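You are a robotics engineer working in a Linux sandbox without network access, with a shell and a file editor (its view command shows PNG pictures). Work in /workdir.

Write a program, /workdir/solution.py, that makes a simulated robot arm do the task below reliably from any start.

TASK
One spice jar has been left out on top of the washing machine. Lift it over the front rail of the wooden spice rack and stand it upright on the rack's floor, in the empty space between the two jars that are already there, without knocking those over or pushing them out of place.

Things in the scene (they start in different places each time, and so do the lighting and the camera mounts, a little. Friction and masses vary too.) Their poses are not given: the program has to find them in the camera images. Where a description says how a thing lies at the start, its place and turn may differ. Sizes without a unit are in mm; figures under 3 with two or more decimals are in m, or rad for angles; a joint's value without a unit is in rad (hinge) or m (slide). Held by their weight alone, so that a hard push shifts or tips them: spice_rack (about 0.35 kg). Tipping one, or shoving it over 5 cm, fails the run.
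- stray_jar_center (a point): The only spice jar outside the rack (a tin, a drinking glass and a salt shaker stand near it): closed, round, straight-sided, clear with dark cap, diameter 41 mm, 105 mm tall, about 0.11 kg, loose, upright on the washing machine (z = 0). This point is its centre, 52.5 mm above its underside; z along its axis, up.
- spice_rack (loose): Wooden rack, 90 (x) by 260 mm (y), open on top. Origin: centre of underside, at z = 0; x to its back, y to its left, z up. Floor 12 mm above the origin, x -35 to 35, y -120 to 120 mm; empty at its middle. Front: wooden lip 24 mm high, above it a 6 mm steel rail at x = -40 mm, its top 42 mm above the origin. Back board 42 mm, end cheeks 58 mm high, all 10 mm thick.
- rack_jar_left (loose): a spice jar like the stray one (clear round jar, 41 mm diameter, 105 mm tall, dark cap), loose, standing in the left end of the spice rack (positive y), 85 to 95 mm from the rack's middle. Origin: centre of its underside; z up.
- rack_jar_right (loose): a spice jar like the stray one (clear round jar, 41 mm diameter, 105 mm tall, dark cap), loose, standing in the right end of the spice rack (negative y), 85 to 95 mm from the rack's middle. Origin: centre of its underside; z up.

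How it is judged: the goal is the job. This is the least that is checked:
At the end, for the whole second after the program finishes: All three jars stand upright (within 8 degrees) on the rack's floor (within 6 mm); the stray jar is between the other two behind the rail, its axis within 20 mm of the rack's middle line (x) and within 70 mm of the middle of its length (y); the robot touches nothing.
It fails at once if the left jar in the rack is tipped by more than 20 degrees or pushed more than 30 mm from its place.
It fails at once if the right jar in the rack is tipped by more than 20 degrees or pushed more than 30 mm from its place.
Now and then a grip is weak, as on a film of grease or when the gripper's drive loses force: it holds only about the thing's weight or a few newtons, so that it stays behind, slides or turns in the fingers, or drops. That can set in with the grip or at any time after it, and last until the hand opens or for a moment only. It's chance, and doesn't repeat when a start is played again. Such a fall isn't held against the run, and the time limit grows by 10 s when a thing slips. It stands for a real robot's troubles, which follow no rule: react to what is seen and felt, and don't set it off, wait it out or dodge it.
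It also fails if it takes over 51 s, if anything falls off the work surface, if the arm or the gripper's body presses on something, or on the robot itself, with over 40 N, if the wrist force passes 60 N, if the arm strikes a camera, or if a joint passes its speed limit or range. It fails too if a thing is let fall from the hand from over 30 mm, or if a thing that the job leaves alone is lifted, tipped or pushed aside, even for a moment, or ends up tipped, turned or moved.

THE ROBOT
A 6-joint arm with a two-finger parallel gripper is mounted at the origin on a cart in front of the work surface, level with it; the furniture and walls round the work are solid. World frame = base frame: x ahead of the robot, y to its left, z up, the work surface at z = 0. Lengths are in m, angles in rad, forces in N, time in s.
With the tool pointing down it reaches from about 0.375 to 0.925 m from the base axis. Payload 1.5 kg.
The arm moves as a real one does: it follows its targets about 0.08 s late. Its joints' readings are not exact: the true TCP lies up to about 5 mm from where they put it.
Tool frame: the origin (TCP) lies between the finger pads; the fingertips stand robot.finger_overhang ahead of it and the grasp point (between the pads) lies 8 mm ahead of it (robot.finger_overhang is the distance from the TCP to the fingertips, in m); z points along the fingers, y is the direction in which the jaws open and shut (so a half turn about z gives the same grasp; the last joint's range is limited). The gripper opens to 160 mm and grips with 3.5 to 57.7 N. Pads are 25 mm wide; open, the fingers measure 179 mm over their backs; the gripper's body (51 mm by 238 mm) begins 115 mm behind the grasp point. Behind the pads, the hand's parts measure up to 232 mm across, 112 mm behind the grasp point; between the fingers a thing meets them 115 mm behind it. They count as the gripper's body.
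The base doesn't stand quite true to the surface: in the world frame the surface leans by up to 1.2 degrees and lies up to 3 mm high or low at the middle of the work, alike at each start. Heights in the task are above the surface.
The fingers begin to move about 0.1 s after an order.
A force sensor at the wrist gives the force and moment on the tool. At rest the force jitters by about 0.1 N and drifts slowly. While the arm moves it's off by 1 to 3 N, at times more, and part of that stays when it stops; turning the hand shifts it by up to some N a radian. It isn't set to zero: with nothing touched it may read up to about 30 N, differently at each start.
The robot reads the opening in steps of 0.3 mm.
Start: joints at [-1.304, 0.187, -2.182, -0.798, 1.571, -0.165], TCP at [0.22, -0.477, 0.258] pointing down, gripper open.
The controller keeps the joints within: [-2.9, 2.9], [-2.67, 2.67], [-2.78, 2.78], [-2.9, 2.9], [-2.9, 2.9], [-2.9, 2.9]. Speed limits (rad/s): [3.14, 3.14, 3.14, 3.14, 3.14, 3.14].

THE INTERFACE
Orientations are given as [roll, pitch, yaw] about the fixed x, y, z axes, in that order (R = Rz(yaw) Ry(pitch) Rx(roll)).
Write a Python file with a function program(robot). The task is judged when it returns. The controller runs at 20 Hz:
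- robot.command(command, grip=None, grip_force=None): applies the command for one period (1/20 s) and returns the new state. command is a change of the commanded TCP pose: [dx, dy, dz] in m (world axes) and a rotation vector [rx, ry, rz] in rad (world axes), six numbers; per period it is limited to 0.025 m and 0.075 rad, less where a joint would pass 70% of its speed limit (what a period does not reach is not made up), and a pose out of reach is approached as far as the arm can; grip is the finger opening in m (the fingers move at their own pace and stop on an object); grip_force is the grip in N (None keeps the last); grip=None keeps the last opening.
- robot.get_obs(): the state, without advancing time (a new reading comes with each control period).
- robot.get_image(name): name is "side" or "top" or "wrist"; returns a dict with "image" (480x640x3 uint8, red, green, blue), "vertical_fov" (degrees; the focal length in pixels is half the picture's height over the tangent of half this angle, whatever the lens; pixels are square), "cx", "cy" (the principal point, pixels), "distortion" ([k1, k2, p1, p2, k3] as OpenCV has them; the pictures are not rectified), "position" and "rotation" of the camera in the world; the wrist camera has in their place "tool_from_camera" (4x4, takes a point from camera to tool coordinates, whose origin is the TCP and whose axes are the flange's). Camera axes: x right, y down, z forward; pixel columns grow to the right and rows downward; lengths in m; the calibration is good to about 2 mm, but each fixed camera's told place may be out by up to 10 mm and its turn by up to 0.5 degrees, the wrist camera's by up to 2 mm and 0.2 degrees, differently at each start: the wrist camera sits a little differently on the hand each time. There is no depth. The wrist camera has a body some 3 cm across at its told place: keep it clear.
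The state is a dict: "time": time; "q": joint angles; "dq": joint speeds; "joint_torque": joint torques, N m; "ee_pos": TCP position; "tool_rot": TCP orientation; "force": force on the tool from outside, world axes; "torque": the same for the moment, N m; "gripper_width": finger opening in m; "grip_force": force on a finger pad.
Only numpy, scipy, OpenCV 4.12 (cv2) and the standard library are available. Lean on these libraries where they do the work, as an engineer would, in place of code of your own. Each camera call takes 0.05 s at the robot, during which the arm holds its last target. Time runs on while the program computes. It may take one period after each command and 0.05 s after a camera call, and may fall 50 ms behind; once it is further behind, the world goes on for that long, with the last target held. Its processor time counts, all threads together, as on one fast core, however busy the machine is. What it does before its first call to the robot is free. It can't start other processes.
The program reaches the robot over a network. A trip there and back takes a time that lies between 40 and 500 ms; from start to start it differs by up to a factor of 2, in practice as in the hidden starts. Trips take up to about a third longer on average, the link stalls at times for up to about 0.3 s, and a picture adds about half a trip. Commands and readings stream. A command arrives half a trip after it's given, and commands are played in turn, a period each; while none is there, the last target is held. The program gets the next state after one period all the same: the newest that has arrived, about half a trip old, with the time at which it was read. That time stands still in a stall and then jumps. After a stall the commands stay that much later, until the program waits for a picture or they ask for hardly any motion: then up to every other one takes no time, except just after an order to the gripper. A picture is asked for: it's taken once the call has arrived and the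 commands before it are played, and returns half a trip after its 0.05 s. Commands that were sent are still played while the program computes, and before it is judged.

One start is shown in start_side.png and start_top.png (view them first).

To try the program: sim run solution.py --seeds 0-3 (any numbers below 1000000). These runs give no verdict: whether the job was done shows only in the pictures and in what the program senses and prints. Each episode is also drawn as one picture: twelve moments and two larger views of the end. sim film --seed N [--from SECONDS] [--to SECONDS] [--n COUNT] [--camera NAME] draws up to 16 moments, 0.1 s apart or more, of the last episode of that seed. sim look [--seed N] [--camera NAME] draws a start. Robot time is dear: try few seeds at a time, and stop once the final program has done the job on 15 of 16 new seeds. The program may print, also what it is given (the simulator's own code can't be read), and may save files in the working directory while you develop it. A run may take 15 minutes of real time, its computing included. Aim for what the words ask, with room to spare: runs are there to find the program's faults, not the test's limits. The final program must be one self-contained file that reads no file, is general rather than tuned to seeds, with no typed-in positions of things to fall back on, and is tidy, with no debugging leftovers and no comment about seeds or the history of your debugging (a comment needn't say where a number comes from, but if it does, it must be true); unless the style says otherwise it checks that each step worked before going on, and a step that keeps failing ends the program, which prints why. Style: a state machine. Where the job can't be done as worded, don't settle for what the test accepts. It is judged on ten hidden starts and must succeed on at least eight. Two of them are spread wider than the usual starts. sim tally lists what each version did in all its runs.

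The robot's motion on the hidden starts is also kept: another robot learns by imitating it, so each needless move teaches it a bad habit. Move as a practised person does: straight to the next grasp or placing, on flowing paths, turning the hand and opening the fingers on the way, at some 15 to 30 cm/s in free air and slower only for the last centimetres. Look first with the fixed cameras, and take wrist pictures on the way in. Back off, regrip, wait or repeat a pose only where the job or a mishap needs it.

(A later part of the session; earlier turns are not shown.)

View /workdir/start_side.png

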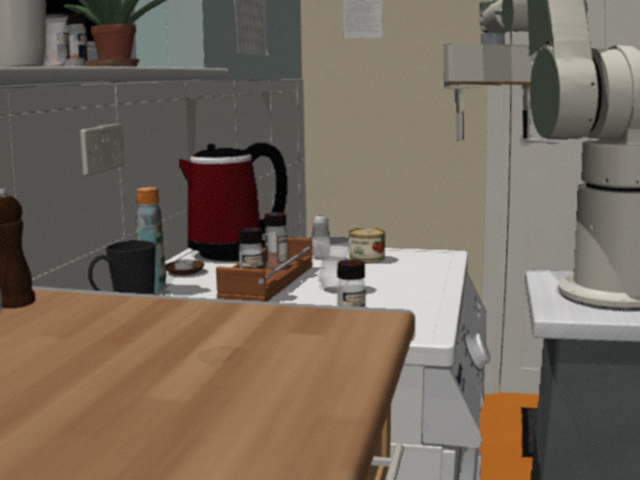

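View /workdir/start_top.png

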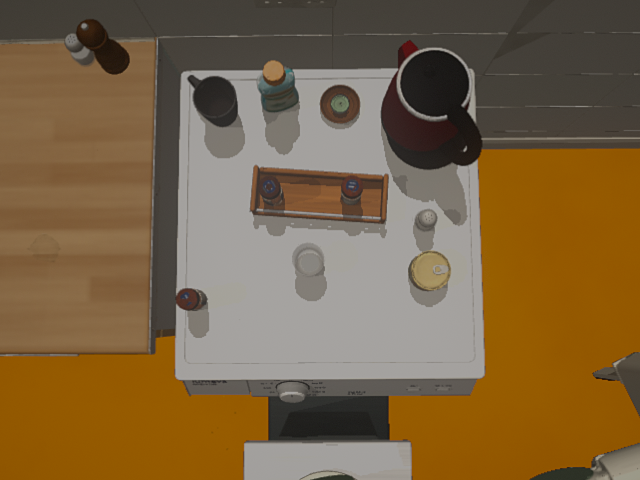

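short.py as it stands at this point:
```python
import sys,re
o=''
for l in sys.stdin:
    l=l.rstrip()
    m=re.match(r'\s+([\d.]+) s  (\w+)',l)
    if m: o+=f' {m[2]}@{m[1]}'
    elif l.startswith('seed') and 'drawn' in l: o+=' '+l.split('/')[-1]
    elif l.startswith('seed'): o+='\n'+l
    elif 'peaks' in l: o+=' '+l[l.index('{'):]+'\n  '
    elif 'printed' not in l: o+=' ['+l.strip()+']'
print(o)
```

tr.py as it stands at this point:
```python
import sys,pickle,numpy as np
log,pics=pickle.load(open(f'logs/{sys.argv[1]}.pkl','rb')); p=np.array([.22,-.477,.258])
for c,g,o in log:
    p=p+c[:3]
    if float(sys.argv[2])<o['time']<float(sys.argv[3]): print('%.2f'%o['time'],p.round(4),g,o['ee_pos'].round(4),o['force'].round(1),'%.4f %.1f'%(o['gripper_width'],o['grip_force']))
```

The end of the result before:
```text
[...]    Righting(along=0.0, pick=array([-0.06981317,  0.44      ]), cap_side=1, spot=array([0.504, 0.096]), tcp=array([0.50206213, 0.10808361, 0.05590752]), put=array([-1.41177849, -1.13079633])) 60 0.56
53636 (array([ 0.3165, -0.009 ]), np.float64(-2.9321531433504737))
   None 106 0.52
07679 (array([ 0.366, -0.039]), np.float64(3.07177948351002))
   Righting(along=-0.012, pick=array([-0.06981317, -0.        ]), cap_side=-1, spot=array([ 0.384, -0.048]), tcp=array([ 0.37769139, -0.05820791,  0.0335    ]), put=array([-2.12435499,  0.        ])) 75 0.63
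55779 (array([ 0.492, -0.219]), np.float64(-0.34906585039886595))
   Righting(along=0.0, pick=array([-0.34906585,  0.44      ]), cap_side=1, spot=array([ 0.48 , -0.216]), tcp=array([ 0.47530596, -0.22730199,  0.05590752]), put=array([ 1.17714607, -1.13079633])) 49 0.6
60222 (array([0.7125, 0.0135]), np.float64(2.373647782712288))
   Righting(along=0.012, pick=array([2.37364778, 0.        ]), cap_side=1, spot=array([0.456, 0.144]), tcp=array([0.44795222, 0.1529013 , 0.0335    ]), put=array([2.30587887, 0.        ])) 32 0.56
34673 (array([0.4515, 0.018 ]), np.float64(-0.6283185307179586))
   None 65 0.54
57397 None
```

```bash
cd /workdir; (cat solution.py tail.py drop.py; echo "WHEN=lambda r:11; HOLD=5") > dev.py; sim run dev.py --seeds 17,19,26 | python3 short.py
cat > weak.py <<'E'

_cmd=_Rec.command
def _c(s,c,grip=None,grip_force=None):
    if not hasattr(s,'n'): s.n=0
    if s.n==0 and s.log and s.log[-1][2]['gripper_width']<.06 and s.log[-1][1]==0.0: s.n=1
    if s.n==1 and grip==OPENING: s.n=2
    return _cmd(s,c,grip,5.0 if s.n==1 else grip_force)
_Rec.command=_c
E
cat solution.py tail.py weak.py > dev2.py;  sim run dev2.py --seeds 27 | python3 short.py
cat > pb.py <<'E'

_aim=Job.aim
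def aim(s):
    if not hasattr(s,'x'): s.x=1; s.arm.look('wrist'); return s.retry(s.put_back,'forced')
    return _aim(s)
Job.aim=aim
E
cat solution.py tail.py pb.py > dev3.py;  sim run dev3.py --seeds 28 | python3 short.py
```

```text

seed 17: ran (48.33 s, 1.1 s of it while the program computed) {'wrist_N': 23.59, 'joint_speed': 0.57}
   survey@0.0 approach@0.3 inspect@2.8 grasp@3.2 grip@4.1 carry@4.7 [DROP 11] aim@5.8 slipped@6.2 [the jar fell from the hand] withdraw@6.2 survey@9.0 pick_fallen@9.5 turn_fallen@14.8 put_fallen@18.2 [the jar had to be laid down afresh] pick_fallen@21.9 turn_fallen@27.6 put_fallen@33.2 approach@38.0 inspect@38.4 grasp@39.0 grip@39.9 carry@40.5 aim@42.4 set_down@42.9 release@45.2 inspect@46.4 [END local [-0.8  8. ] z 121 gap 9 nb [-72.  89.] level 1.6] [The jar stands in the rack.] [LOG 07679]
seed 19: ran (14.52 s, 0.21 s of it while the program computed) {'wrist_N': 13.0, 'joint_speed': 0.38}
   survey@0.0 approach@0.3 inspect@2.7 grasp@3.2 grip@4.2 carry@4.7 [the grip weakened as the lift began] regrip@5.0 grip@6.0 carry@6.5 aim@8.4 set_down@8.9 release@11.3 inspect@12.6 [END local [-0.2  3.6] z 118 gap 3 nb [-79.  84.] level 4.6] [The jar stands in the rack.] [LOG 55779]
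seed 26: ran (21.26 s, 0.42 s of it while the program computed) {'wrist_N': 17.53, 'joint_speed': 0.34}
   survey@0.0 approach@0.3 inspect@2.9 grasp@3.4 grip@4.3 carry@4.9 [DROP 11] slipped@6.3 [the jar fell from the hand] withdraw@6.3 survey@9.1 approach@9.5 inspect@12.1 grasp@12.7 grip@13.6 carry@14.2 aim@15.4 set_down@15.9 release@18.1 inspect@19.4 [END local [  0.3 -10.3] z 123 gap -11 nb [-57.  35.] level 0.2] [The jar stands in the rack.] [LOG 53376] film_49_17.png film_49_19.png film_49_26.png [3 run]

seed 27: ran (13.72 s, 0.23 s of it while the program computed) {'wrist_N': 13.42, 'joint_speed': 0.32}
   survey@0.0 approach@0.2 inspect@2.7 grasp@3.1 grip@3.9 carry@4.5 [the grip weakened as the lift began] regrip@4.7 grip@5.6 carry@6.2 aim@7.8 set_down@8.3 release@10.7 inspect@11.9 [END local [-3.   2.8] z 118 gap 1 nb [-88.  90.] level 5.5] [The jar stands in the rack.] [LOG 57880] film_50_27.png [1 run]

seed 28: ran (22.84 s, 0.22 s of it while the program computed) {'wrist_N': 16.62, 'joint_speed': 0.31}
   survey@0.0 approach@0.3 inspect@3.6 grasp@4.1 grip@5.0 carry@5.6 aim@6.5 [forced] put_back@7.0 release@13.2 inspect@14.4 grasp@14.8 grip@15.8 carry@16.3 aim@17.2 set_down@17.7 release@19.7 inspect@21.0 [END local [-0.4 -8.5] z 117 gap -8 nb [-91.  75.] level 4.6] [The jar stands in the rack.] [LOG 07765] film_51_28.png [1 run]
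```

View /workdir/pics/film_49_17.png

View /workdir/pics/film_49_26.png

```bash
cd /workdir; python3 tr.py 53376 15.9 18.5 | awk 'NR%2'; sed -n '/^class Arm/,$p' solution.py
```

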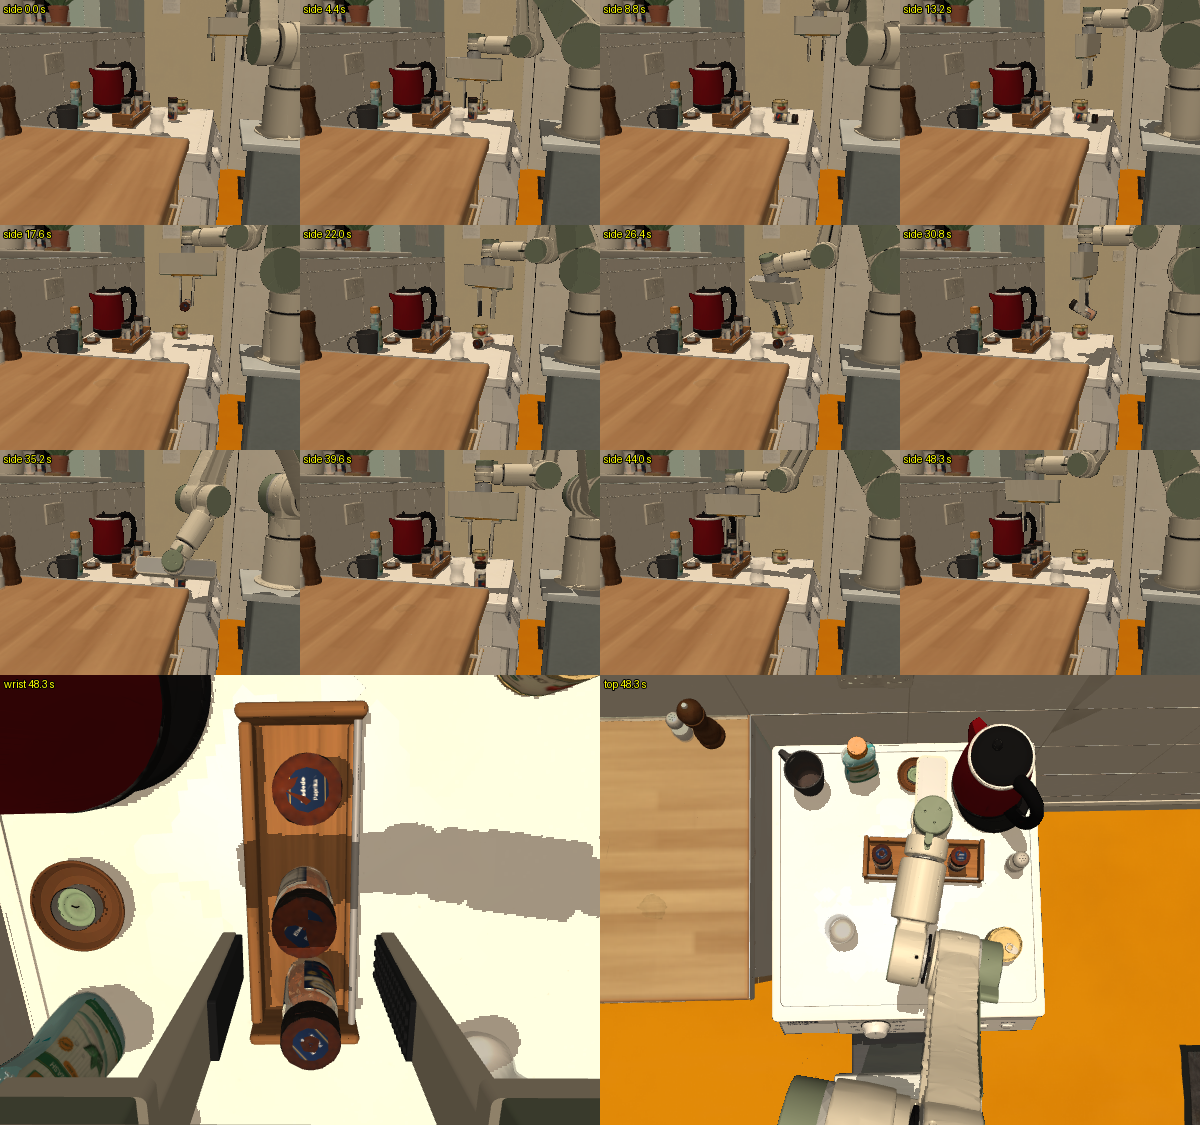

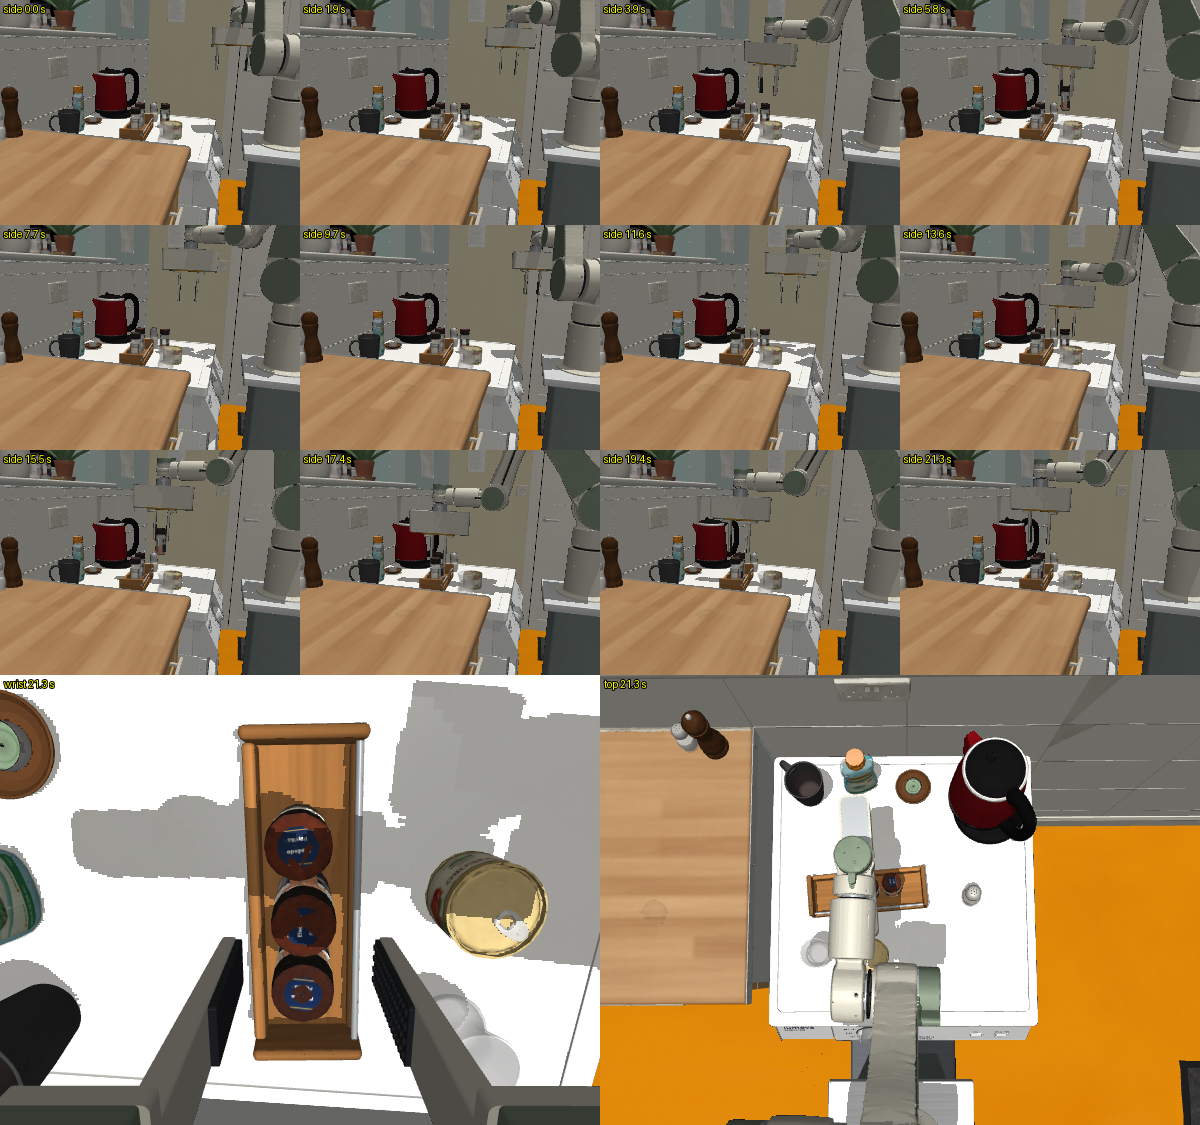

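```text
15.93 [0.491  0.0581 0.1942] None [0.4893 0.0582 0.1938] [ 3.6 -2.  -4.8] 0.0406 12.0
16.01 [0.4977 0.0591 0.1942] None [0.4895 0.0581 0.1937] [ 3.6 -2.  -4.8] 0.0406 12.0
16.11 [0.5112 0.0611 0.1942] None [0.4897 0.058  0.1937] [ 3.6 -2.1 -4.9] 0.0406 12.0
16.21 [0.5311 0.064  0.1939] None [0.4898 0.0581 0.1937] [ 3.2 -2.1 -4.7] 0.0406 12.0
16.29 [0.5484 0.0666 0.1891] None [0.4915 0.058  0.1935] [ 2.1 -2.3 -3.8] 0.0406 12.0
16.41 [0.5597 0.0682 0.1796] None [0.5019 0.0592 0.1936] [ 2.7 -2.5 -4. ] 0.0406 12.0
16.51 [0.5663 0.0692 0.1649] None [0.5152 0.0607 0.1939] [ 1.  -3.6 -3.9] 0.0406 12.0
16.62 [0.5679 0.0694 0.1435] None [0.5357 0.0639 0.1927] [ 3.  -1.9 -3.3] 0.0406 12.0
16.71 [0.5679 0.0694 0.1245] None [0.5527 0.0662 0.1887] [ 4.5 -1.9 -2.2] 0.0406 12.0
16.82 [0.5679 0.0694 0.1115] None [0.5636 0.0681 0.175 ] [ 3.3 -1.7 -4.6] 0.0406 12.0
16.92 [0.5679 0.0694 0.1028] None [0.5689 0.0688 0.1602] [ 3.5 -1.7 -3.4] 0.0406 12.0
17.02 [0.5679 0.0694 0.0969] None [0.5699 0.0688 0.1363] [ 4.5 -2.3 -3. ] 0.0406 12.0
17.11 [0.5679 0.0694 0.0929] None [0.5673 0.069  0.1189] [ 3.  -1.3 -5.6] 0.0406 12.0
17.22 [0.5679 0.0694 0.0903] None [0.5677 0.0689 0.1058] [ 3.7 -1.7 -4.7] 0.0406 12.0
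17.31 [0.5679 0.0694 0.0885] None [0.5682 0.0689 0.0993] [ 3.8 -2.5 -5.5] 0.0406 12.0
17.43 [0.5679 0.0694 0.0872] None [0.5684 0.0691 0.0945] [ 3.7 -2.  -4.5] 0.0406 12.0
17.51 [0.5679 0.0694 0.0862] None [0.5684 0.0693 0.0921] [ 3.7 -2.1 -4.5] 0.0406 12.0
17.62 [0.5679 0.0694 0.0852] None [0.5683 0.0695 0.0895] [ 3.4 -2.  -4.9] 0.0406 12.0
17.72 [0.5679 0.0694 0.0842] None [0.5681 0.0696 0.0881] [ 3.5 -2.1 -4.5] 0.0406 12.0
17.81 [0.5679 0.0694 0.0832] None [0.568  0.0696 0.087 ] [ 3.6 -1.9 -4.8] 0.0406 12.0
17.89 [0.5679 0.0694 0.0822] None [0.568  0.0696 0.0861] [ 3.9 -2.2 -4.7] 0.0406 12.0
18.02 [0.5679 0.0694 0.0812] None [0.5681 0.0696 0.0849] [ 3.  -2.1 -1.2] 0.0406 12.0
18.10 [0.5679 0.0694 0.0849] 0.064 [0.5689 0.0696 0.0849] [ 2.6 -1.8  2.9] 0.0406 12.0
18.22 [0.5679 0.0694 0.0849] 0.064 [0.5699 0.0695 0.0849] [ 1.2 -2.   8.4] 0.0406 12.1
18.32 [0.5679 0.0694 0.0849] 0.064 [0.5708 0.0695 0.0849] [ 0.7 -1.9 12.3] 0.0406 12.1
18.38 [0.5679 0.0694 0.0849] 0.064 [0.571  0.0695 0.0847] [ 1.9 -1.4 12.8] 0.0406 12.1
class Arm:
    """Streams poses to the robot and keeps track of the commanded one."""

    def __init__(self, robot):
        self.robot = robot
        self.tcp, self.turn = HOME, HOME_TURN
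        self.tool = orientation(self.turn)
        self.state = robot.get_obs()
        self.recent_force = deque([self.state["force"][2]], maxlen=9)

    @property
    def width(self):
        return self.state["gripper_width"]

    @property
    def empty(self):
        return self.width < 0.033

    @property
    def firm(self):
        return self.state["grip_force"] > 0.85 * GRIP_FORCE

    def step(self, tcp, tool, grip=None):
        spin = (tool * self.tool.inv()).as_rotvec()
        self.state = self.robot.command(np.r_[tcp - self.tcp, spin], grip=grip, grip_force=GRIP_FORCE)
        self.tcp, self.tool = tcp, tool
        self.recent_force.append(self.state["force"][2])

    def move(self, corners, turn=None, over=(0.0, 1.0), blend=0.05, grip=None,
             landing=SPEED, end_speed=0.0, alarm=None):
        """Flow through the corners, turning over a part of the way. False if the alarm stopped it."""
        points = rounded([self.tcp, *corners], blend)
        indices = np.arange(len(points))
        turn = self.turn if turn is None else np.asarray(turn)
        share = np.clip((indices / indices[-1] - over[0]) / (over[1] - over[0]), 0, 1)
        turns = self.turn + np.outer(share ** 2 * (3 - 2 * share), turn - self.turn)
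        askew = (self.tool * orientation(self.turn).inv()).as_rotvec()
        tools = Rotation.from_rotvec(np.outer(np.clip(1 - 3 * indices / indices[-1], 0, 1), askew)) * orientation(turns)
        pose_at, tool_at = interpolate.make_interp_spline(indices, np.hstack([points, turns]), k=1), Slerp(indices, tools)

        def go(index):
            index = min(index, indices[-1])
            tcp, self.turn = np.split(pose_at(index), [3])
            self.step(tcp, tool_at(index), grip)

        last = 0.0
        for index in timing(points, turns, tools, landing, end_speed):
            go(index)
            if alarm and alarm():
                for braking in index + (index - last) * np.cumsum([0.5, 0.15]):
                    go(braking)
                return False
            last = index
        return True

    def rise_upright(self, z):
        """Go straight up, and bring the hand upright once the fingers are above a standing jar."""
        clear = np.clip((JAR_HEIGHT + 0.03 - self.tcp[2]) / max(z - self.tcp[2], 0.01), 0, 0.8)
        self.move([at(self.tcp, z)], (self.turn[0], 0.0), over=(clear, 1.0))

    def bump_alarm(self):
        """An alarm for being pushed up, measured from the force of now."""
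        free = np.median(self.recent_force)
        return lambda: self.state["force"][2] - free > BUMP_FORCE

    def creep(self, lowest):
        """Sink until the load is borne from below, or to the lowest height that can be needed."""
        free = np.median(self.recent_force)
        while self.tcp[2] > lowest and not self.empty:
            if self.state["force"][2] - free > TOUCH_FORCE:
                self.step(at(self.tcp, self.state["ee_pos"][2]), self.tool)
                return
            self.step(self.tcp - CREEP_SPEED * PERIOD * UP, self.tool)

    def fingers(self, grip, done):
        """Order an opening and hold still until done. False if that takes too long."""
        for _ in range(round(1.3 / PERIOD)):
            self.step(self.tcp, self.tool, grip)
            if done():
                return True
        return False

    def close(self):
        """Close the fingers. True if they press firmly on something as wide as the jar."""
        self.fingers(0.0, lambda: self.empty or self.firm and self.width < 2 * JAR_RADIUS + 0.003)
        return self.firm and abs(self.width - 2 * JAR_RADIUS) < 0.003

    def open(self, enough=2 * JAR_RADIUS + 0.004):
        if self.width < enough and not self.fingers(OPENING, lambda: self.width >= enough):
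            raise Failure("the fingers do not open")

    def look(self, camera):
        """Take a picture. If the arm has come to rest off the commanded pose, go on from where it is."""
        shot = self.robot.get_image(camera)
        self.state = self.robot.get_obs()
        tcp, tool = np.array(self.state["ee_pos"]), Rotation.from_euler("xyz", self.state["tool_rot"])
        if np.abs(self.state["dq"]).max() < 0.05 and (np.linalg.norm(tcp - self.tcp) > 0.007
                                                       or (tool * self.tool.inv()).magnitude() > 0.025):
            self.tcp, self.tool = tcp, tool
        return View(shot, self.state)


# ---------------------------------------------------------------------------------- the job

class Job:
    """State machine: each state is a method that does one step and returns the next state."""

    def __init__(self, robot):
        self.arm = Arm(robot)
        self.retries = Counter()
        self.first_view = self.rack = self.neighbours = self.gap = self.obstacles = self.place_yaw = None
        self.shift = np.zeros(2)    # from the top camera's map to where the hand finds things
        self.level = 0.0            # height at which the hand finds the surface
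        self.foot = None            # centre of the standing jar's underside
        self.mapped = None          # its place on the map, as long as it has not been touched since
        self.cap_over_tcp = None    # how high its cap sat in the hand when grasped
        self.spot = None            # TCP at which the held jar will stand
        self.fallen = None          # centre and direction of the lying jar, on the map
        self.righting = None

    def run(self):
        state = self.survey
        while state is not None:
            print(f"{self.arm.state['time']:5.1f} s  {state.__name__}")
            state = state()
        print("The jar stands in the rack.")

    def retry(self, state, why):
        self.retries[why] += 1
        if self.retries[why] > MAX_RETRIES:
            raise Failure(why)
        print(f"         {why}")
        return state

    def on_map(self, point):
        return point - at(self.shift, self.level)

    def sight_rack(self, view):
        """Correct the map by a jar in the rack. False if the wrist picture shows neither."""
        for xy in self.neighbours:
            cap = measure_cap(view, at(xy + self.shift, self.level + RACK_CAP_Z), 0.016)
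            if cap is not None:
                self.shift = cap[:2] - xy
                return True
        return False

    def in_place(self, cap):
        x, y, z = *self.rack.local(self.on_map(cap)), self.on_map(cap)[2]
        right, left = self.rack.local(self.neighbours)[:, 1]
        return (abs(x) < 0.016 and abs(y) < 0.06 and abs(z - RACK_CAP_Z) < 0.018
                and right + 2 * JAR_RADIUS < y < left - 2 * JAR_RADIUS)

    # The plain job

    def survey(self):
        """Map the scene with the top camera."""
        view = self.arm.look("top")
        rack, caps = find_rack(view), find_caps(view)
        if rack is None:
            return self.retry(self.survey, "the rack is not to be seen")
        racked = [cap for cap in caps if rack.covers(cap)]
        if len(racked) < 2:
            return self.retry(self.survey, "two standing jars are not to be seen in the rack")
        if self.neighbours is not None:
            racked.sort(key=lambda cap: distance(self.neighbours, cap).min())
        self.rack = rack
        self.neighbours = np.array(sorted(racked[:2], key=lambda cap: rack.local(cap)[1]))[:, :2]
        self.gap = rack.world([0.0, np.clip(rack.local(self.neighbours)[:, 1].mean(), -0.05, 0.05)])

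        strays = racked[2:] + [view.slide(cap, JAR_HEIGHT) for cap in caps if not rack.covers(cap)]
        self.first_view = self.first_view or view
        self.fallen = None if strays else find_fallen(view, self.first_view)
        if strays:
            ends = [strays[0] - JAR_HEIGHT * UP, strays[0]]
            self.mapped, self.foot = ends[0][:2], ends[0] + at(self.shift, self.level)
        elif self.fallen:
            centre, angle = self.fallen
            ends = [at(centre + way * 0.042 * heading(angle), JAR_RADIUS) for way in (-1, 1)]
        else:
            return self.retry(self.survey, "the stray jar is not to be seen")
        self.obstacles = Obstacles(view, rack, self.neighbours, ends)
        self.place_yaw = roomy_yaw(self.obstacles, at(self.gap, RACK_FLOOR + GRASP_Z), rack.yaw - np.pi / 2, 0.45)
        return self.approach if strays else self.pick_fallen

    def approach(self):
        """Bring the open hand above the standing jar, turned for the grasp."""
        arm = self.arm
        yaw = roomy_yaw(self.obstacles, self.on_map(self.foot) + GRASP_Z * UP, self.place_yaw, 1.55)
        above = self.foot + HOVER_Z * UP
        corners = [above]
        if distance(arm.tcp, above) > 0.2:
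            corners.insert(0, at(above, TRAVEL_Z))
        rise = arm.tcp[2] < HOVER_Z - 0.01
        if rise:
            corners.insert(0, at(arm.tcp, corners[0][2]))
        arm.move(corners, (yaw, 0.0), over=(0.3 * rise, 1.0), blend=0.04 if rise else 0.12, grip=OPENING)
        return self.inspect

    def inspect(self):
        """Measure the jar from above: either it stands in its place or it is to be grasped."""
        view = self.arm.look("wrist")
        mapped, self.mapped = self.mapped, None
        cap = measure_cap(view, self.foot + JAR_HEIGHT * UP, 0.035)
        if cap is None or distance(self.neighbours, self.on_map(cap)).min() < JAR_RADIUS:
            return self.retry(self.withdraw, "the jar does not stand where it was expected")
        base = 0.0
        if self.rack.covers(self.on_map(cap)):
            self.sight_rack(view)
            if self.in_place(cap):
                return None
            base = RACK_FLOOR
        elif mapped is not None:
            self.shift, self.level = cap[:2] - mapped, np.clip(cap[2] - JAR_HEIGHT, -0.008, 0.008)
        self.foot = at(cap, self.level + base)
        self.cap_over_tcp = cap[2] - self.foot[2] - GRASP_Z
        return self.retry(self.grasp, "the jar does not stand well in the rack") if base else self.grasp

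    def grasp(self):
        arm = self.arm
        arm.open(enough=OPENING - 0.004)
        if not arm.move([at(self.foot, arm.tcp[2] - 0.025), self.foot + GRASP_Z * UP],
                        blend=0.025, landing=0.04, alarm=arm.bump_alarm()):
            return self.retry(self.approach, "the fingers met something on the way down")
        return self.grip

    def grip(self):
        if self.arm.close():
            return self.carry
        missed = self.arm.empty
        self.arm.open()
        if missed:
            return self.retry(self.approach, "the fingers closed on nothing")
        return self.retry(self.grip, "the grip is not firm")

    def carry(self):
        """Take the jar to just in front of the gap, from where the wrist camera sees the right-hand jar."""
        arm = self.arm
        side = min(self.rack.local(self.gap)[1], self.rack.local(self.neighbours[0])[1] + 0.07)
        end = self.rack.world([-BEFORE_RAIL, side])
        lift = plan_carry(self.obstacles, self.on_map(self.foot), end)
        z = self.level + lift + GRASP_Z
        start = arm.tcp
        if arm.move([at(start, z), at(end + self.shift, z)], (self.place_yaw, 0.0), over=(0.25, 1.0), blend=0.55 * lift,
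                    alarm=lambda: arm.empty or not arm.firm and arm.tcp[2] - start[2] < 0.032):
            return self.aim
        return self.slipped if arm.empty else self.retry(self.regrip, "the grip weakened as the lift began")

    def aim(self):
        """Check how the jar sits in the hand, and sight the rack."""
        arm = self.arm
        view = arm.look("wrist")
        if arm.empty:
            return self.slipped
        tcp = arm.state["ee_pos"]
        cap = measure_cap(view, tcp + self.cap_over_tcp * UP, 0.026, (0.72, 0.8, 0.9, 1.0))
        if cap is None or distance(cap, tcp) > 0.012:
            return self.retry(self.put_back, "the jar has turned in the fingers")
        if not self.sight_rack(view):
            return self.retry(self.aim, "the wrist camera sees neither jar in the rack")
        slid = tcp[2] + self.cap_over_tcp - cap[2]
        if slid > 0.008:
            print(f"         the jar has slid down by {1000 * slid:.0f} mm")
        self.spot = at(self.gap + self.shift, self.level + RACK_FLOOR + GRASP_Z + (slid + 0.004) * (slid > 0.008))
        return self.set_down

    def set_down(self):
        """Go over the rail and sink until the jar stands."""
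        arm = self.arm
        z = max(arm.tcp[2], self.spot[2] - RACK_FLOOR + LIFTS[0])
        corners = [at(self.spot, z), self.spot + 0.001 * UP]
        if z > arm.tcp[2] + 0.005:
            corners.insert(0, at(arm.tcp, z))
        bumped = arm.bump_alarm()
        arrived = arm.move(corners, blend=0.045, landing=CREEP_SPEED, end_speed=CREEP_SPEED,
                           alarm=lambda: arm.empty or bumped())
        if arrived:
            arm.creep(self.spot[2] - 0.014)
        if arm.empty:
            return self.slipped
        if not arrived and distance(arm.state["ee_pos"], self.spot) > 0.008:
            return self.retry(self.put_back, "the jar met something on the way in")
        self.foot = at(self.spot, self.level + RACK_FLOOR)
        return self.release

    def release(self):
        self.arm.open()
        self.arm.move([self.foot + HOVER_Z * UP])
        return self.inspect

    # Mishaps

    def regrip(self):
        self.arm.move([self.foot + GRASP_Z * UP], landing=0.02)
        self.arm.open()
        return self.grip

    def slipped(self):
        """A jar lost where it stood or in the rack is sought there; any other with the top camera."""
        place = self.arm.state["ee_pos"]
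        if distance(place, self.foot) > 0.02:
            if not self.rack.covers(self.on_map(place), -0.02):
                return self.retry(self.withdraw, "the jar fell from the hand")
            self.foot = at(place, self.level + RACK_FLOOR)
        return self.retry(self.approach, "the jar slipped from the hand")

    def put_back(self):
        """Set a badly held jar down where it came from, to grasp it afresh."""
        arm = self.arm
        z = self.level + LIFTS[-1] + GRASP_Z
        above = self.foot + (GRASP_Z + 0.04) * UP
        if arm.move([at(arm.tcp, z), at(above, z), above], landing=CREEP_SPEED, end_speed=CREEP_SPEED,
                    alarm=lambda: arm.empty):
            arm.creep(self.foot[2] + GRASP_Z - 0.02)
        return self.slipped if arm.empty else self.release

    def withdraw(self):
        """Get out of the top camera's view."""
        self.arm.move([at(self.arm.tcp, TRAVEL_Z + 0.02), HOME], HOME_TURN, over=(0.1, 1.0), grip=OPENING)
        return self.survey

    def pick_fallen(self):
        """Measure the lying jar from above and grasp it across its body."""
        arm = self.arm
        centre, angle = self.fallen
        plan = self.righting = plan_righting(self.obstacles, centre, angle)
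        if plan is None:
            raise Failure("the jar has fallen where the hand has no room to take it and stand it up")
        arm.move([at(centre + self.shift, HOVER_Z)], (plan.pick[0], 0.0), grip=OPENING)
        seen = measure_fallen(arm.look("wrist"), centre + self.shift, 0.025, angle + np.linspace(-0.3, 0.3, 21))
        if seen is None:
            return self.retry(self.withdraw, "the jar does not lie where it was expected")
        turn = plan.pick + [seen[1] - angle, 0.0]
        tcp = lying_grasp(*seen, plan.along, turn) + self.level * UP
        if arm.move([at(tcp, HOVER_Z - 0.03), tcp], turn, over=(0.0, 0.5), blend=0.02, landing=0.015,
                    alarm=arm.bump_alarm()) and arm.close():
            return self.turn_fallen
        arm.open()
        arm.rise_upright(TRAVEL_Z)
        return self.retry(self.withdraw, "the grasp of the lying jar failed")

    def turn_fallen(self):
        """Take the jar above its free spot. The hand yaws only while upright, which keeps the elbow in range."""
        arm, plan = self.arm, self.righting
        above = at(plan.tcp[:2] + self.shift, TRAVEL_Z - 0.02)
        arm.rise_upright(above[2])
        if (arm.move([above], (plan.put[0], 0.0), alarm=lambda: arm.empty)
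                and arm.move([above - 0.02 * UP], plan.put, alarm=lambda: arm.empty)):
            return self.put_fallen
        arm.rise_upright(TRAVEL_Z)
        return self.retry(self.withdraw, "the jar fell from the hand")

    def put_fallen(self):
        arm, plan = self.arm, self.righting
        tcp = plan.tcp + at(self.shift, self.level)
        bumped = arm.bump_alarm()
        if arm.move([tcp + 0.005 * UP], landing=CREEP_SPEED, end_speed=CREEP_SPEED,
                    alarm=lambda: arm.empty or bumped()):
            arm.creep(tcp[2] - 0.016)
        lost = arm.empty
        if not lost:
            arm.open()
        arm.rise_upright(self.level + HOVER_Z)
        if lost:
            return self.retry(self.withdraw, "the jar fell from the hand")
        if plan.stands:
            self.foot = at(plan.spot + self.shift, self.level)
            return self.approach
        self.fallen = plan.spot, np.arctan2(*(plan.cap_side * heading(plan.put[0]))[::-1])
        return self.retry(self.pick_fallen, "the jar had to be laid down afresh")


def program(robot):
    try:
        Job(robot).run()
    except Failure as failure:
        print(f"Stopped: {failure}.")
```

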